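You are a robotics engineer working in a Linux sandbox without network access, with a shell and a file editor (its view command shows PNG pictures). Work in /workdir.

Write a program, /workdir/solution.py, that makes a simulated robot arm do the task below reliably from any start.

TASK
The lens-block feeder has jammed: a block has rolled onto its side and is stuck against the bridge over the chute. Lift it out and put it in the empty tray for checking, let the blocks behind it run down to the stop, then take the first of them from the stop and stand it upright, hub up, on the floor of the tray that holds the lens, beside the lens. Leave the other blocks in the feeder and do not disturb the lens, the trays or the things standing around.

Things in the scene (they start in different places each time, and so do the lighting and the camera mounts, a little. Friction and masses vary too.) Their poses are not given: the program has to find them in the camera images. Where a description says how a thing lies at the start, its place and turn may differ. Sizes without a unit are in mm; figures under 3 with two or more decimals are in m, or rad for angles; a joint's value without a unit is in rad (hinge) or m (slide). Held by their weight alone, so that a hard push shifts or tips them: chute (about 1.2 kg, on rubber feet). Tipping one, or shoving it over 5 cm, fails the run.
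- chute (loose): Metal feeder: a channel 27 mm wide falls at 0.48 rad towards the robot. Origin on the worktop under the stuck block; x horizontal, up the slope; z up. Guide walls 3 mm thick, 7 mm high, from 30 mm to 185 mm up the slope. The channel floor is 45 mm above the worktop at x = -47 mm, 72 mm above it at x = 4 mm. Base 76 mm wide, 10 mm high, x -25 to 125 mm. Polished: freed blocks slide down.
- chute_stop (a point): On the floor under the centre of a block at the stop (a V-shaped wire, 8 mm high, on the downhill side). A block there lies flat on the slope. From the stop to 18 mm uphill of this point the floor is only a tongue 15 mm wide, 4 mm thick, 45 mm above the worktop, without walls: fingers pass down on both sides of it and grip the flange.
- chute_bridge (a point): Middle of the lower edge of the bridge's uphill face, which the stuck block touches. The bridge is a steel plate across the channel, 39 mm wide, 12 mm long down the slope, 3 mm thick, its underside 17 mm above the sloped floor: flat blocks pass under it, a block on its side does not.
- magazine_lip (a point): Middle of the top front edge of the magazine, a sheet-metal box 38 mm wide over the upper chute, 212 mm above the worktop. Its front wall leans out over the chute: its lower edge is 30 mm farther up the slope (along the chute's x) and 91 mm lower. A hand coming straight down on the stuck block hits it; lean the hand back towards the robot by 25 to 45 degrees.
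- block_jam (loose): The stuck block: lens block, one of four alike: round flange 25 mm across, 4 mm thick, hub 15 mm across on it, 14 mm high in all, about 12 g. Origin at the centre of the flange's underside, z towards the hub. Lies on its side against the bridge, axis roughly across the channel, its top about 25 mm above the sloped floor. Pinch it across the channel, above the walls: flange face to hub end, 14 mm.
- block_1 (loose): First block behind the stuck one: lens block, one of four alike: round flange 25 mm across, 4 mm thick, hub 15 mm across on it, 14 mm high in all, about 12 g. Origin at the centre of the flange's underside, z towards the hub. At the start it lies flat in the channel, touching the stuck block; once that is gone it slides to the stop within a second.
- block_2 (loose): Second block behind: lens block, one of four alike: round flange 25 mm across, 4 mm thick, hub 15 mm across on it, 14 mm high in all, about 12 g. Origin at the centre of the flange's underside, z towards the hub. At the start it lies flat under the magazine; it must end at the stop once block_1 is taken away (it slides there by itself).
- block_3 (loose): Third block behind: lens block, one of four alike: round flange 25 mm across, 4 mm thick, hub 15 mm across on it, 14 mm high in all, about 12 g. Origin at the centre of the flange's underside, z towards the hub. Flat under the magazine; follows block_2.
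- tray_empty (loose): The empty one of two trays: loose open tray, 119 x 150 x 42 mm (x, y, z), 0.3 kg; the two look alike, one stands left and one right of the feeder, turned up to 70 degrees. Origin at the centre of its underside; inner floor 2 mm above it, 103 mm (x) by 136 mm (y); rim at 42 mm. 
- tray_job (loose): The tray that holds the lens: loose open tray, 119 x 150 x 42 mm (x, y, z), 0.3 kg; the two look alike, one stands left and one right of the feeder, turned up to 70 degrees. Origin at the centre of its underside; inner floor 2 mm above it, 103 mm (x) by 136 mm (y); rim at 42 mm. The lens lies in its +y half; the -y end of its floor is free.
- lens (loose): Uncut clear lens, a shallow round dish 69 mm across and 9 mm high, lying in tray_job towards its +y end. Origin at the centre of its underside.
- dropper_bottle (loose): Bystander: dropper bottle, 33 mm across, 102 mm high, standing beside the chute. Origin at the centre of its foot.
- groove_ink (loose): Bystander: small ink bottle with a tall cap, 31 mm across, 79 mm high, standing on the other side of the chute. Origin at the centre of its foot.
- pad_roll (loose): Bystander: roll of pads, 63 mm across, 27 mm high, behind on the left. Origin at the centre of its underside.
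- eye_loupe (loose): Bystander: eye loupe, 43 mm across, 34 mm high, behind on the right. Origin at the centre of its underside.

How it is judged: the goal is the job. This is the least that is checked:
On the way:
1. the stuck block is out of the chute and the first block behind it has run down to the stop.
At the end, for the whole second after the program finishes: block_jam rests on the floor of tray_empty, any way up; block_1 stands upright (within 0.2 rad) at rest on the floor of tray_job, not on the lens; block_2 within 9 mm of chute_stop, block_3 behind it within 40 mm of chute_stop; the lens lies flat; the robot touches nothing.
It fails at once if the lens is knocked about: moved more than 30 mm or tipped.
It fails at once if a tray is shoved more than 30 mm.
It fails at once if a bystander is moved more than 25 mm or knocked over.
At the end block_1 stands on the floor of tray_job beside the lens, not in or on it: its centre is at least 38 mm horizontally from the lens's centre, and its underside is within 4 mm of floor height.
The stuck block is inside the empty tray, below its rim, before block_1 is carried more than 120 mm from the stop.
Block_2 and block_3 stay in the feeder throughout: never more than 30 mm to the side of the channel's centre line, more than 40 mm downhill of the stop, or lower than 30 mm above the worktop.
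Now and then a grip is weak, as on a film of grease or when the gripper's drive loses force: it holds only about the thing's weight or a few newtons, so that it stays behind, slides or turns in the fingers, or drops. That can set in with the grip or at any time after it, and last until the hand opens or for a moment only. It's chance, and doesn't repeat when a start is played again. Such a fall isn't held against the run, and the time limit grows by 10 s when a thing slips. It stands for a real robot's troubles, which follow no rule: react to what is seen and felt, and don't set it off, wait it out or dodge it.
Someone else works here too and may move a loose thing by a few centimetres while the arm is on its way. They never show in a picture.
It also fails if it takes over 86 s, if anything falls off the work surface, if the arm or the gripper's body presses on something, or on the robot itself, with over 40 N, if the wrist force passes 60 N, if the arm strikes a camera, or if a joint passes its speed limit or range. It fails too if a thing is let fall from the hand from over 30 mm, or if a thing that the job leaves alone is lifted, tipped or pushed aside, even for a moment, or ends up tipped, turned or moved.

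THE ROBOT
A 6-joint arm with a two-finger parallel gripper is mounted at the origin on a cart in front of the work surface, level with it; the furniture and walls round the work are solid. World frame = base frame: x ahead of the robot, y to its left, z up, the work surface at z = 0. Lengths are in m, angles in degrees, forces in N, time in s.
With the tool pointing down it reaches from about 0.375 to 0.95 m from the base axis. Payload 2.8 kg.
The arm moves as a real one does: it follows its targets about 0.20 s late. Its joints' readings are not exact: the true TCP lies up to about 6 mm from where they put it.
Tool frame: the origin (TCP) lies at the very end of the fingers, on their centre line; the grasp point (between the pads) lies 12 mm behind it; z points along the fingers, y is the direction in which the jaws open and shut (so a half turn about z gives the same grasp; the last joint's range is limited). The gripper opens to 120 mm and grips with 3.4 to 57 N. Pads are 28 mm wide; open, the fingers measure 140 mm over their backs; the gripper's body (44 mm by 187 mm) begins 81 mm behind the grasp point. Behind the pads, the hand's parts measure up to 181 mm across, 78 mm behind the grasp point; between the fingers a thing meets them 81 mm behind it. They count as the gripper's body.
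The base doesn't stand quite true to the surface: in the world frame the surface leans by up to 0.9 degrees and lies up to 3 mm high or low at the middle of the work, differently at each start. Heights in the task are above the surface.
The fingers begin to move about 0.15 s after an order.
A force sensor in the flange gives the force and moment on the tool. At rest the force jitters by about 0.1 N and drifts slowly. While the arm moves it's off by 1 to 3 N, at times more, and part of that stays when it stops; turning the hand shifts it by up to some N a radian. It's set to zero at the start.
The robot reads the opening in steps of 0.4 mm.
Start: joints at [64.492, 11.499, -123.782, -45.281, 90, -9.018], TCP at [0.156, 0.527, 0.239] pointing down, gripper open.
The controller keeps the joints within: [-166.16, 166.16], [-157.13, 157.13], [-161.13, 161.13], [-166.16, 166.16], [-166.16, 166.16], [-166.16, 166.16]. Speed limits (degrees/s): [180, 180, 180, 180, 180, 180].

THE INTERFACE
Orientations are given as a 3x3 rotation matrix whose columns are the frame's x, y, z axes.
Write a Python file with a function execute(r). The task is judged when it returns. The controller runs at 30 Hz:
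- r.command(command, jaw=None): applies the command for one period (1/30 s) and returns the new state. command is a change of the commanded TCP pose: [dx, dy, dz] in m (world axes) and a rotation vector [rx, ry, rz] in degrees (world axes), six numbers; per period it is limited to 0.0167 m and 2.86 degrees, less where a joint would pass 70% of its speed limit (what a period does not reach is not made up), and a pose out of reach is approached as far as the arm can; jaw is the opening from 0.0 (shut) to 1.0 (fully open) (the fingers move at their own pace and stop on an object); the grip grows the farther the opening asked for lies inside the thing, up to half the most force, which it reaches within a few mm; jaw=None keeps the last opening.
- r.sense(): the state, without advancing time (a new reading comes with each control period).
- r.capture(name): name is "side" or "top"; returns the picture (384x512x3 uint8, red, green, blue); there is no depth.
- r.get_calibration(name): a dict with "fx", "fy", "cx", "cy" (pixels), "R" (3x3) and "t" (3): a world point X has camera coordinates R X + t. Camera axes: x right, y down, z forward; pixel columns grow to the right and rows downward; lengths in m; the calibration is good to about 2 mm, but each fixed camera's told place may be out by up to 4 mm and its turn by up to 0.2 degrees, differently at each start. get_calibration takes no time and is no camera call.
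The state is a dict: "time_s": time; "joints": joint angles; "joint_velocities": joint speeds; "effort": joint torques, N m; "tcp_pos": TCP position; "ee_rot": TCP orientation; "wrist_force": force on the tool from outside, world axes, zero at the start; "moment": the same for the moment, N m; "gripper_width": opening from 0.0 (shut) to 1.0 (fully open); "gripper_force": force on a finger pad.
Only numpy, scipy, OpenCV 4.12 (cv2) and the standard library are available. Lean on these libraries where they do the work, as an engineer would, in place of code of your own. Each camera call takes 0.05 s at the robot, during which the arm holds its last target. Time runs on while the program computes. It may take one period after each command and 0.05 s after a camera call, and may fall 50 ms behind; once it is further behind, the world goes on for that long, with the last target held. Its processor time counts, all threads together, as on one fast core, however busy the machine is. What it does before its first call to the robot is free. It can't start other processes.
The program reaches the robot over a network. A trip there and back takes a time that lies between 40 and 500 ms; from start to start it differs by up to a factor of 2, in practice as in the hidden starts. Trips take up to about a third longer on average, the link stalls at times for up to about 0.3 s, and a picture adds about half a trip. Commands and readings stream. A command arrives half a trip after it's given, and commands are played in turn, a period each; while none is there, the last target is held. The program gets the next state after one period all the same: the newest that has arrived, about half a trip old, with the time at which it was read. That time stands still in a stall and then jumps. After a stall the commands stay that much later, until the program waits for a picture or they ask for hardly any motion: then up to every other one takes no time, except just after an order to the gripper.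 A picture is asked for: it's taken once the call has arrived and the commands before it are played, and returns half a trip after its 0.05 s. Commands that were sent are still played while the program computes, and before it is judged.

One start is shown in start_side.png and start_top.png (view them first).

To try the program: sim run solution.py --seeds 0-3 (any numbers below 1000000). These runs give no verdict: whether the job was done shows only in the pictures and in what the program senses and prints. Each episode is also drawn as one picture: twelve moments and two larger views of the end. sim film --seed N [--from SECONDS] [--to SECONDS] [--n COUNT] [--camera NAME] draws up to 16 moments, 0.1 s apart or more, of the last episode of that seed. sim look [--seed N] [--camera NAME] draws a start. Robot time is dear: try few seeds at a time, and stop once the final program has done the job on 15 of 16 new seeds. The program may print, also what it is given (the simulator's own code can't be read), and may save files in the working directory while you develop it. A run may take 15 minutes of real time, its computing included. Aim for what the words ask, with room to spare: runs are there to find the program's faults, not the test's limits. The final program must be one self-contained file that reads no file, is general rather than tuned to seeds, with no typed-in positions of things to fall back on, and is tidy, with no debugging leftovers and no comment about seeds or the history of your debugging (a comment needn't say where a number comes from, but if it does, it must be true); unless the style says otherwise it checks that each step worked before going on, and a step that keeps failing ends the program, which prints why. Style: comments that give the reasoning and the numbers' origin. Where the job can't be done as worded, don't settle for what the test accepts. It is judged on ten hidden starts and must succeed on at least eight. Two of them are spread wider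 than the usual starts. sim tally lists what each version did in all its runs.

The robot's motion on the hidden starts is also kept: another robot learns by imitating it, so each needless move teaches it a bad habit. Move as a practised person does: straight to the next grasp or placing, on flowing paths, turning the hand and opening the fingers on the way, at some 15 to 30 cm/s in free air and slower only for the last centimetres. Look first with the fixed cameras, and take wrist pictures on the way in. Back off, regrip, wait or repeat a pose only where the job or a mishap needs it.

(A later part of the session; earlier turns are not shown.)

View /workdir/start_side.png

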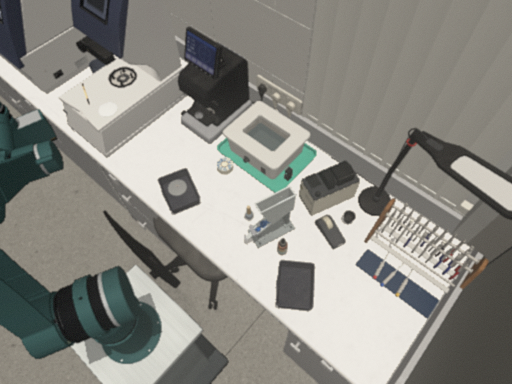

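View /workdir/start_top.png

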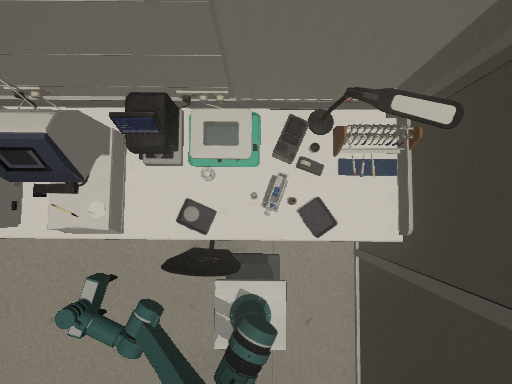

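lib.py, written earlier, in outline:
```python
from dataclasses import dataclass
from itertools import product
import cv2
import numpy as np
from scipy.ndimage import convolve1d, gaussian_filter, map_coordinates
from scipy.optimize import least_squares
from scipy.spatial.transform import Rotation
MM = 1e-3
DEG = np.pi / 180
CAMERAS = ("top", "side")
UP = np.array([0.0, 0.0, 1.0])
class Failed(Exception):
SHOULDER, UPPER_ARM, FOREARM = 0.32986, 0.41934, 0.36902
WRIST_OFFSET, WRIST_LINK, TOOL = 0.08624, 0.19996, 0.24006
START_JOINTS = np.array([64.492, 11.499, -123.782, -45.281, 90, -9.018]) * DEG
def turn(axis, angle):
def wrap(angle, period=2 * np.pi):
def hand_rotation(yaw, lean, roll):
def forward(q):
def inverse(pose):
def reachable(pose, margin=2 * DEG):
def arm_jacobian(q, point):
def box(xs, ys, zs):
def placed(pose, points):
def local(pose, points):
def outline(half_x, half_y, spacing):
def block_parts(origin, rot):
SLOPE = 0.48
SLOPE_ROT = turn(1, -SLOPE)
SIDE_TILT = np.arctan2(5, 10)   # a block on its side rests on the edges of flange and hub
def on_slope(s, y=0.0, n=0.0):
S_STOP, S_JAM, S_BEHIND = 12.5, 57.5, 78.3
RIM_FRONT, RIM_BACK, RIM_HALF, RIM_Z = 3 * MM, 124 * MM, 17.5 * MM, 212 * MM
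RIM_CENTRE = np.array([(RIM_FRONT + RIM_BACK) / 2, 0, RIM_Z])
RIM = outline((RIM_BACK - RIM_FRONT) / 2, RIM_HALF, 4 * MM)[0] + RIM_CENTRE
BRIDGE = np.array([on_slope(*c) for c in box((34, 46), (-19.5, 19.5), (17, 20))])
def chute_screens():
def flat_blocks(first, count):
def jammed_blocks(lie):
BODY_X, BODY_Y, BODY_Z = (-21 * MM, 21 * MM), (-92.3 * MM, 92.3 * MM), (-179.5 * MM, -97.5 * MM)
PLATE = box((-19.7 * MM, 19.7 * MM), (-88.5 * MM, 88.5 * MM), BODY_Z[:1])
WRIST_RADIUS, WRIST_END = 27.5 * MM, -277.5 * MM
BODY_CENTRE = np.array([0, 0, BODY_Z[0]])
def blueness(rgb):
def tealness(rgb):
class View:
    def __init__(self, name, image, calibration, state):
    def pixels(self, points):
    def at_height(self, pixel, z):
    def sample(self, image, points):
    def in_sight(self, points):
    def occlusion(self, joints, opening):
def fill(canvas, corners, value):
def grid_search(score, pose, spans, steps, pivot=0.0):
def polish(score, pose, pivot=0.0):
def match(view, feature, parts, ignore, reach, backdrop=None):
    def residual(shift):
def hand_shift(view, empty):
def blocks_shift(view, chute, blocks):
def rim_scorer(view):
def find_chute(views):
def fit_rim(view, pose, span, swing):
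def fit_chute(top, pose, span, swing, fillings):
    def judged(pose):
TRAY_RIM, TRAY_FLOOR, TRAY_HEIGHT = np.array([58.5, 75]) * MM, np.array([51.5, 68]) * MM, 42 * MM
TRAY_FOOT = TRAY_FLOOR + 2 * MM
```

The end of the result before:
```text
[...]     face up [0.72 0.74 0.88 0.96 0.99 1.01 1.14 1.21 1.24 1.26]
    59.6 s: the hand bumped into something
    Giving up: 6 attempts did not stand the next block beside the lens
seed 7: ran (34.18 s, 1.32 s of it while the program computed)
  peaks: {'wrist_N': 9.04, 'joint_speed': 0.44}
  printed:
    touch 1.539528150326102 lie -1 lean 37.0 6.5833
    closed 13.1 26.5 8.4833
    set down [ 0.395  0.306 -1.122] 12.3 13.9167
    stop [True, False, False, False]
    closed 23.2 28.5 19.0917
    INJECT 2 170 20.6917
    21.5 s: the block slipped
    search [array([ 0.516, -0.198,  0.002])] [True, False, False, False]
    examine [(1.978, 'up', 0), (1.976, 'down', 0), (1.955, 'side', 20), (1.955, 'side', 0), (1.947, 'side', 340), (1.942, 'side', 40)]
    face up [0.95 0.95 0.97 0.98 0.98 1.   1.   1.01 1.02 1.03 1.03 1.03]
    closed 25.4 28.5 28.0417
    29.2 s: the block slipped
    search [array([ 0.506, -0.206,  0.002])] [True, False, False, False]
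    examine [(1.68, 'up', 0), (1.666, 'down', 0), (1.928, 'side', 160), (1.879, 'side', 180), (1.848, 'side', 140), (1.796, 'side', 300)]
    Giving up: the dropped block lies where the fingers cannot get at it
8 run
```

```bash
cd /workdir; cat p1.py p2.py p3.py > lib.py; cat > t12.py <<'E'
from lib import *
import pickle,sys
np.set_printoptions(precision=1,suppress=True,linewidth=220)
def show(f,t0,t1,step=2,slope=False):
    d=pickle.load(open(f'data/{f}.pkl','rb'));L=[l for l in d['log'] if t0<l['time_s']<t1]
    W=[View(n,im,d['cal'][n],st) for n,im,st in d['pics'][:4]];sc=Scene(dict(top=W[0],side=W[1]));sc.measure_hand(dict(top=W[2],side=W[3]));ch=sc.chute.pose;N=turn(2,ch[2])@SLOPE_ROT if slope else np.eye(3);print(f,ch*[1e3,1e3,57],sc.lie,[hand_shift(W[2+i],W[i]) for i in (0,1)])
    p=np.r_[ch[:2],.09,ch[2],.6,0];off=(sc.survey.for_arm(sc.chute.slot,p)-p)[:3]*slope;print(off*1e3)
    for l in L[::step]: print('  ',round(l['time_s'],2),((local(ch,l['tcp_pos']-off)-on_slope(0))@SLOPE_ROT if slope else l['tcp_pos'])*1e3,Rotation.from_matrix(l['ee_rot']@np.diag([1,-1,-1])).as_euler('ZYX',True),round(l['gripper_width']*120,1),round(l['gripper_force'],1),(l['wrist_force']-L[0]['wrist_force'])@N)
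if __name__=='__main__':
  show('i1_6',5.6,11,3,True);show('x2_6',6.6,7.7,4,True);show('i1_6',31.3,33,3);show('i1_7',27.3,29.3,3)
  T=[]
  for f,k,X in (('i1_1',4,(.403,-.165)),('i1_2',4,(.376,-.007)),('i1_3',4,(.422,.125)),('i1_5',6,(.358,-.03)),('i1_6',8,(.42,-.093)),('i1_7',6,(.516,-.198)),('i1_7',8,(.506,-.206))):
    d=pickle.load(open(f'data/{f}.pkl','rb'));col=[]
    for n,im,st in d['pics'][k:k+2]:
        p=View(n,im,d['cal'][n],st).pixels(np.r_[X,.01]).astype(int)-14
        col.append(cv2.resize(np.uint8(255*(im[p[1]:p[1]+28,p[0]:p[0]+28,::-1]/255.)**.7),(280,280),interpolation=0))
    T.append(cv2.vconcat(col))
  cv2.imwrite('pics/z.png',cv2.hconcat(T))
E
python3 t12.py
```

View /workdir/pics/z.png

```text
i1_6 [479.5 -55.4 -16.4] -1 [(array([ 0.2, -0.5]), np.float64(0.9201448528553673)), (array([ 0.3, -2.8]), np.float64(0.924460617031004))]
[-3.6  0.5 -1.8]
   5.61 [55.   1.1 74.5] [-16.7 -25.1   7.1] 31.0 0.0 [0. 0. 0.]
   5.71 [59.   0.4 64.9] [-16.7 -28.3   9.6] 31.0 0.0 [-0.1  0.3 -0.3]
   5.8 [61.9 -0.5 55.4] [-16.8 -31.1  11.8] 31.0 0.0 [-0.6 -0.7 -0.2]
   5.9 [63.6 -1.2 46.4] [-16.9 -33.3  13.4] 31.0 0.0 [-0.5  0.1 -1.1]
   6.01 [64.1 -1.  39. ] [-16.9 -34.6  14.3] 31.0 0.0 [-0.7 -0.2 -0.7]
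   6.11 [63.9 -0.  34.2] [-16.7 -35.1  14.7] 31.0 0.0 [-0.7 -0.4  0.3]
   6.2 [63.8  0.7 31.5] [-16.6 -35.4  14.8] 31.0 0.0 [ 0.2 -0.1 -0.3]
   6.3 [63.7  1.1 30. ] [-16.6 -35.5  14.9] 31.0 0.0 [-0.1  0.3 -0.3]
   6.41 [63.6  1.2 29.4] [-16.6 -35.5  14.9] 31.0 0.0 [-0.7  0.1 -0.3]
   6.51 [63.5  1.3 29.1] [-16.6 -35.5  15. ] 31.0 0.0 [-0.5 -0.1 -0.4]
   6.6 [63.2  1.4 28.5] [-16.6 -35.5  15. ] 31.0 0.0 [-0.  -0.1 -0.7]
   6.7 [62.8  1.4 27.9] [-16.5 -35.5  15. ] 31.0 0.0 [ 0.1 -0.2 -1.1]
   6.8 [62.5  1.5 27.2] [-16.5 -35.5  15. ] 31.0 0.0 [ 0.1  0.3 -0.7]
   6.91 [62.1  1.5 26.6] [-16.5 -35.5  15. ] 31.0 0.0 [-0.  -0.2 -0.7]
   7.0 [61.8  1.5 26. ] [-16.5 -35.5  15. ] 31.0 0.0 [-0.1 -0.1 -0.2]
   7.1 [61.4  1.5 25.3] [-16.5 -35.5  15. ] 31.0 0.0 [-0.3 -0.3  0.1]
   7.21 [61.1  1.5 24.7] [-16.5 -35.5  15. ] 31.0 0.0 [ 0.2 -0.8 -0. ]
   7.31 [60.8  1.5 24. ] [-16.5 -35.5  15. ] 31.0 0.0 [0.5 0.1 0.2]
   7.4 [60.5  1.5 23.5] [-16.5 -35.5  15. ] 31.0 0.0 [ 0.7 -0.2 -0. ]
   7.5 [60.2  1.5 22.9] [-16.5 -35.5  15. ] 31.0 0.1 [ 0.3 -0.5 -0.2]
   7.6 [60.   1.5 22.4] [-16.5 -35.6  15. ] 31.0 0.4 [ 1.3 -0.4  0.1]
   7.71 [59.9  1.5 21.9] [-16.5 -35.6  15. ] 31.0 0.9 [2.3 0.5 0.9]
   7.81 [59.8  1.4 21.4] [-16.5 -35.6  15. ] 31.0 1.5 [ 3.3 -0.3  1.3]
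   7.9 [59.8  1.4 21.4] [-16.5 -35.6  15. ] 31.0 1.5 [ 3.2 -0.6  1.1]
   8.0 [60.1  1.4 21.6] [-16.5 -35.6  15. ] 31.0 0.3 [ 1.  -0.4 -0.9]
   8.11 [61.1  1.4 22.6] [-16.4 -35.6  15. ] 31.0 0.0 [0.  0.2 0.1]
   8.2 [61.7 -0.2 22.4] [-16.4 -35.4  15. ] 31.0 0.0 [ 0.1 -0.4 -0.3]
   8.3 [61.5 -1.6 21.2] [-16.5 -35.1  15. ] 31.0 0.0 [-0.4  0.1 -1.1]
   8.4 [60.8 -2.  19.5] [-16.5 -34.8  15.1] 31.0 0.0 [-0.1  0.3 -0.1]
   8.51 [63.4 -2.7 16.9] [-16.5 -35.1  15. ] 31.0 0.0 [ 0.1  0.2 -0.4]
   8.61 [64.1 -3.1 14. ] [-16.5 -35.2  14.9] 31.0 0.0 [-0.4  0.4 -0.6]
   8.71 [63.5 -3.3 11.8] [-16.5 -35.2  15. ] 31.0 0.0 [0.6 0.1 0.3]
   8.81 [63.  -3.3 10.7] [-16.5 -35.1  15. ] 31.0 0.0 [-0.3 -0.2 -0.3]
   8.9 [62.7 -3.3 10.2] [-16.5 -35.1  15. ] 31.0 0.0 [ 0.3 -0.7 -0.1]
   9.0 [62.6 -3.3 10. ] [-16.5 -35.   15. ] 31.0 0.0 [ 0.2  0.5 -0.3]
   9.1 [62.5 -3.3  9.8] [-16.5 -35.   15. ] 29.2 0.0 [ 0.4  0.1 -0.4]
   9.21 [62.5 -4.4  9.5] [-16.5 -35.   14.7] 21.7 5.3 [ 0.6 -5.1 -1.7]
   9.31 [63.6 -2.6 11.1] [-16.3 -35.3  15. ] 15.0 31.8 [ 0.2 -1.8 12.3]
   9.41 [63.7 -2.5 11.4] [-16.4 -35.4  15.1] 13.8 34.5 [ 0.6 -2.5 15.5]
   9.51 [63.7 -2.6 11.3] [-16.5 -35.3  15.1] 13.5 33.7 [ 1.1 -2.6 14.4]
   9.61 [63.7 -2.7 11.3] [-16.5 -35.3  15.1] 13.5 33.4 [ 1.8 -2.6 14.4]
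   9.71 [63.7 -2.7 11.2] [-16.5 -35.3  15.1] 13.5 33.4 [ 1.3 -2.  14.4]
   9.81 [63.7 -2.7 11.3] [-16.5 -35.3  15.1] 13.5 33.4 [ 1.7 -2.1 14.6]
   9.91 [63.7 -2.7 11.3] [-16.5 -35.3  15.1] 13.5 33.4 [ 1.5 -2.3 14.4]
   10.0 [63.8 -2.7 11.3] [-16.5 -35.3  15.1] 13.5 33.4 [ 1.4 -2.1 14.4]
   10.11 [63.8 -2.7 11.3] [-16.5 -35.3  15.1] 13.5 33.3 [-2.3 -1.4 14.7]
   10.21 [64.1 -2.8 11.3] [-16.6 -34.9  15.2] 13.5 30.8 [-3.1  0.6  3.3]
   10.31 [65.8 -3.6 15.3] [-16.7 -34.9  15.1] 13.5 27.9 [ 0.3 -0.7 -1.2]
   10.41 [66.6 -4.6 23.4] [-16.8 -34.5  14.5] 13.5 27.9 [-1.  -1.2 -1.2]
   10.5 [66.7 -2.6 27.7] [-16.6 -34.5  14.3] 13.1 28.0 [0.6 1.3 0.6]
   10.61 [66.2 -0.1 22.7] [-16.6 -34.9  15. ] 13.1 29.1 [ 0.5 -2.4 25.8]
   10.71 [65.3  0.2 16.4] [-16.4 -35.1  15. ] 13.1 28.3 [ 5.5 -4.9 -4.6]
   10.81 [65.6  0.1 13.9] [-16.4 -35.3  15.1] 13.1 29.6 [ 9.4 -1.   4.2]
   10.9 [65.7  0.  13.6] [-16.4 -35.4  15.2] 13.1 31.7 [ 8.8 -2.   9.5]
x2_6 [479.5 -55.4 -16.4] -1 [(array([ 0.2, -0.5]), np.float64(0.9199950793136836)), (array([ 0.3, -2.8]), np.float64(0.9255104829031098))]
[-3.6  0.6 -1.9]
   6.62 [61.5  0.4 30.1] [-16.6 -35.   15. ] 31.0 0.0 [0. 0. 0.]
   6.75 [61.2  0.5 29.6] [-16.6 -35.   15. ] 31.0 0.0 [0.1 0.5 0.1]
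   6.88 [60.8  0.5 28.7] [-16.6 -35.   15. ] 31.0 0.0 [0.1 0.5 0.3]
   7.02 [60.3  0.6 27.9] [-16.6 -35.   15. ] 31.0 0.0 [0.1 0.3 0.9]
   7.16 [59.8  0.6 27. ] [-16.6 -35.   15. ] 31.0 0.0 [ 0.3 -0.   0.6]
   7.29 [59.6  0.6 26.3] [-16.6 -35.1  15. ] 31.0 0.4 [1.4 0.3 1.5]
   7.42 [59.5  0.6 25.8] [-16.5 -35.1  15. ] 31.0 1.0 [2.5 0.3 1.9]
   7.55 [59.4  0.7 25.2] [-16.5 -35.2  15. ] 31.0 1.8 [ 4.2 -0.3  2.7]
   7.69 [59.3  0.6 24.9] [-16.5 -35.2  15. ] 31.0 2.2 [4.8 0.2 2.4]
i1_6 [479.5 -55.4 -16.4] -1 [(array([ 0.2, -0.5]), np.float64(0.9201448528553673)), (array([ 0.3, -2.8]), np.float64(0.924460617031004))]
[-0.  0. -0.]
   31.33 [411.9 -93.9  75.9] [19.8  0.1  0.1] 38.1 0.0 [0. 0. 0.]
   31.43 [413.3 -93.   75.4] [19.9  0.   0. ] 38.1 0.0 [-0.1 -0.6 -0.4]
   31.53 [414.4 -92.9  73.4] [19.9 -0.1 -0.1] 38.1 0.0 [-0.8 -1.8  0.6]
   31.63 [414.9 -92.8  67.1] [20.  -0.1 -0.1] 38.1 0.0 [-0.2 -0.8  0.1]
   31.73 [414.8 -92.7  58.1] [20. -0. -0.] 38.1 0.0 [-0.  -0.2  0.7]
   31.83 [414.8 -92.7  45.9] [20.  0.  0.] 38.1 0.0 [ 0.3 -0.8 -0.2]
   31.93 [414.7 -92.7  35.2] [20.  0.  0.] 38.1 0.0 [ 0.1 -0.1  0.1]
   32.02 [414.4 -92.6  24.5] [20.   0.1  0.1] 38.1 0.0 [ 0.2 -0.6 -0.1]
   32.12 [414.2 -92.5  16.9] [20.   0.1  0.1] 38.1 0.0 [ 0.3 -0.  -0.2]
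   32.23 [414.4 -92.6  12.4] [20.   0.1  0.1] 38.1 0.0 [ 1.2 -0.9  0.3]
   32.33 [414.7 -92.7   9.6] [20.  0.  0.] 38.1 0.0 [ 0.1 -0.7  0.9]
   32.43 [414.9 -92.5   7.1] [20. -0. -0.] 38.1 0.0 [ 0.9 -0.5  0.5]
   32.52 [414.9 -92.3   4.8] [20. -0. -0.] 38.1 0.0 [ 0.8 -0.1  0.2]
   32.62 [414.8 -92.3   3.1] [20.  -0.1 -0.1] 38.1 4.1 [-2.8  0.2  9.3]
   32.73 [414.9 -92.3   3. ] [20.1 -0.2 -0.2] 38.1 13.2 [-10.    2.4  26.5]
   32.83 [414.9 -92.3   3. ] [20.1 -0.2 -0.2] 38.1 15.4 [-12.1   3.3  31.3]
   32.93 [414.9 -92.3   3. ] [20.1 -0.2 -0.3] 38.1 15.5 [-12.4   3.5  31.4]
i1_7 [528.2  -8.7 -15.5] -1 [(array([-0.5, -0.6]), np.float64(0.9154106466497672)), (array([-1.2, -1.8]), np.float64(0.8798726834239684))]
[-0. -0. -0.]
   27.31 [ 507.4 -196.2   10.6] [-50.   30.    0.1] 38.1 0.6 [0. 0. 0.]
   27.41 [ 507.4 -196.2    9.4] [-50.   30.    0.1] 38.1 0.7 [-0.2  0.1  0.1]
   27.51 [ 507.4 -196.1    8.9] [-50.   30.    0.1] 38.1 0.7 [-0.4  0.7  0.1]
   27.61 [ 507.2 -196.3    8.8] [-50.   30.    0.1] 38.1 0.7 [-0.5  0.5  0.6]
   27.71 [ 507.  -196.2    8.6] [-50.   30.    0.1] 31.8 0.7 [-0.2  0.4  0.5]
   27.81 [ 506.5 -196.5    8.6] [-50.   30.   -0.1] 25.4 28.5 [-2.1  0.2  2.4]
   27.91 [ 506.6 -196.7    8.6] [-50.   30.   -0.1] 25.4 28.5 [-1.6 -0.3  3.2]
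   28.01 [ 506.6 -196.7    8.6] [-50.   30.   -0.1] 25.4 28.5 [-1.1 -0.2  2.6]
   28.11 [ 506.6 -196.7    8.6] [-50.   30.   -0.1] 25.4 28.5 [-1.2 -0.2  2.8]
   28.21 [ 506.6 -196.7    8.6] [-50.   30.   -0.1] 25.4 28.5 [-1.4 -0.3  2.9]
   28.31 [ 506.6 -196.7    8.6] [-50.   30.   -0.1] 25.4 28.5 [-1.1 -0.1  2.7]
   28.41 [ 506.6 -196.7    8.6] [-50.   30.   -0.1] 25.4 28.5 [-1.3 -0.3  2.7]
   28.51 [ 506.6 -196.7    8.5] [-50.   30.   -0.1] 25.4 28.5 [-1.  -0.5  2.8]
   28.61 [ 505.2 -196.3   10. ] [-50.   30.2  -0.2] 25.4 28.5 [-1.2  0.6 -4.7]
   28.71 [ 505.1 -196.    18.2] [-50.   30.2  -0.2] 25.0 28.3 [-1.6 -1.  -4.8]
   28.81 [ 505.8 -196.6   29.9] [-50.   30.1  -0.2] 23.9 27.5 [-0.2  0.6 -2.2]
   28.91 [ 506.7 -196.4   42.5] [-50.  30.   0.] 13.5 0.3 [-0.   0.6 -1.9]
   29.01 [ 504.3 -195.5   53.5] [-50.   30.2  -0.2] 6.4 0.0 [-2.5 -1.4 -2.5]
   29.11 [ 503.7 -194.6   66.4] [-50.   30.3  -0.2] 5.2 0.0 [-1.2  0.3 -1.7]
   29.21 [ 504.  -194.9   82.3] [-50.   30.3  -0.1] 5.2 0.0 [-1.4  0.4 -1.8]
```

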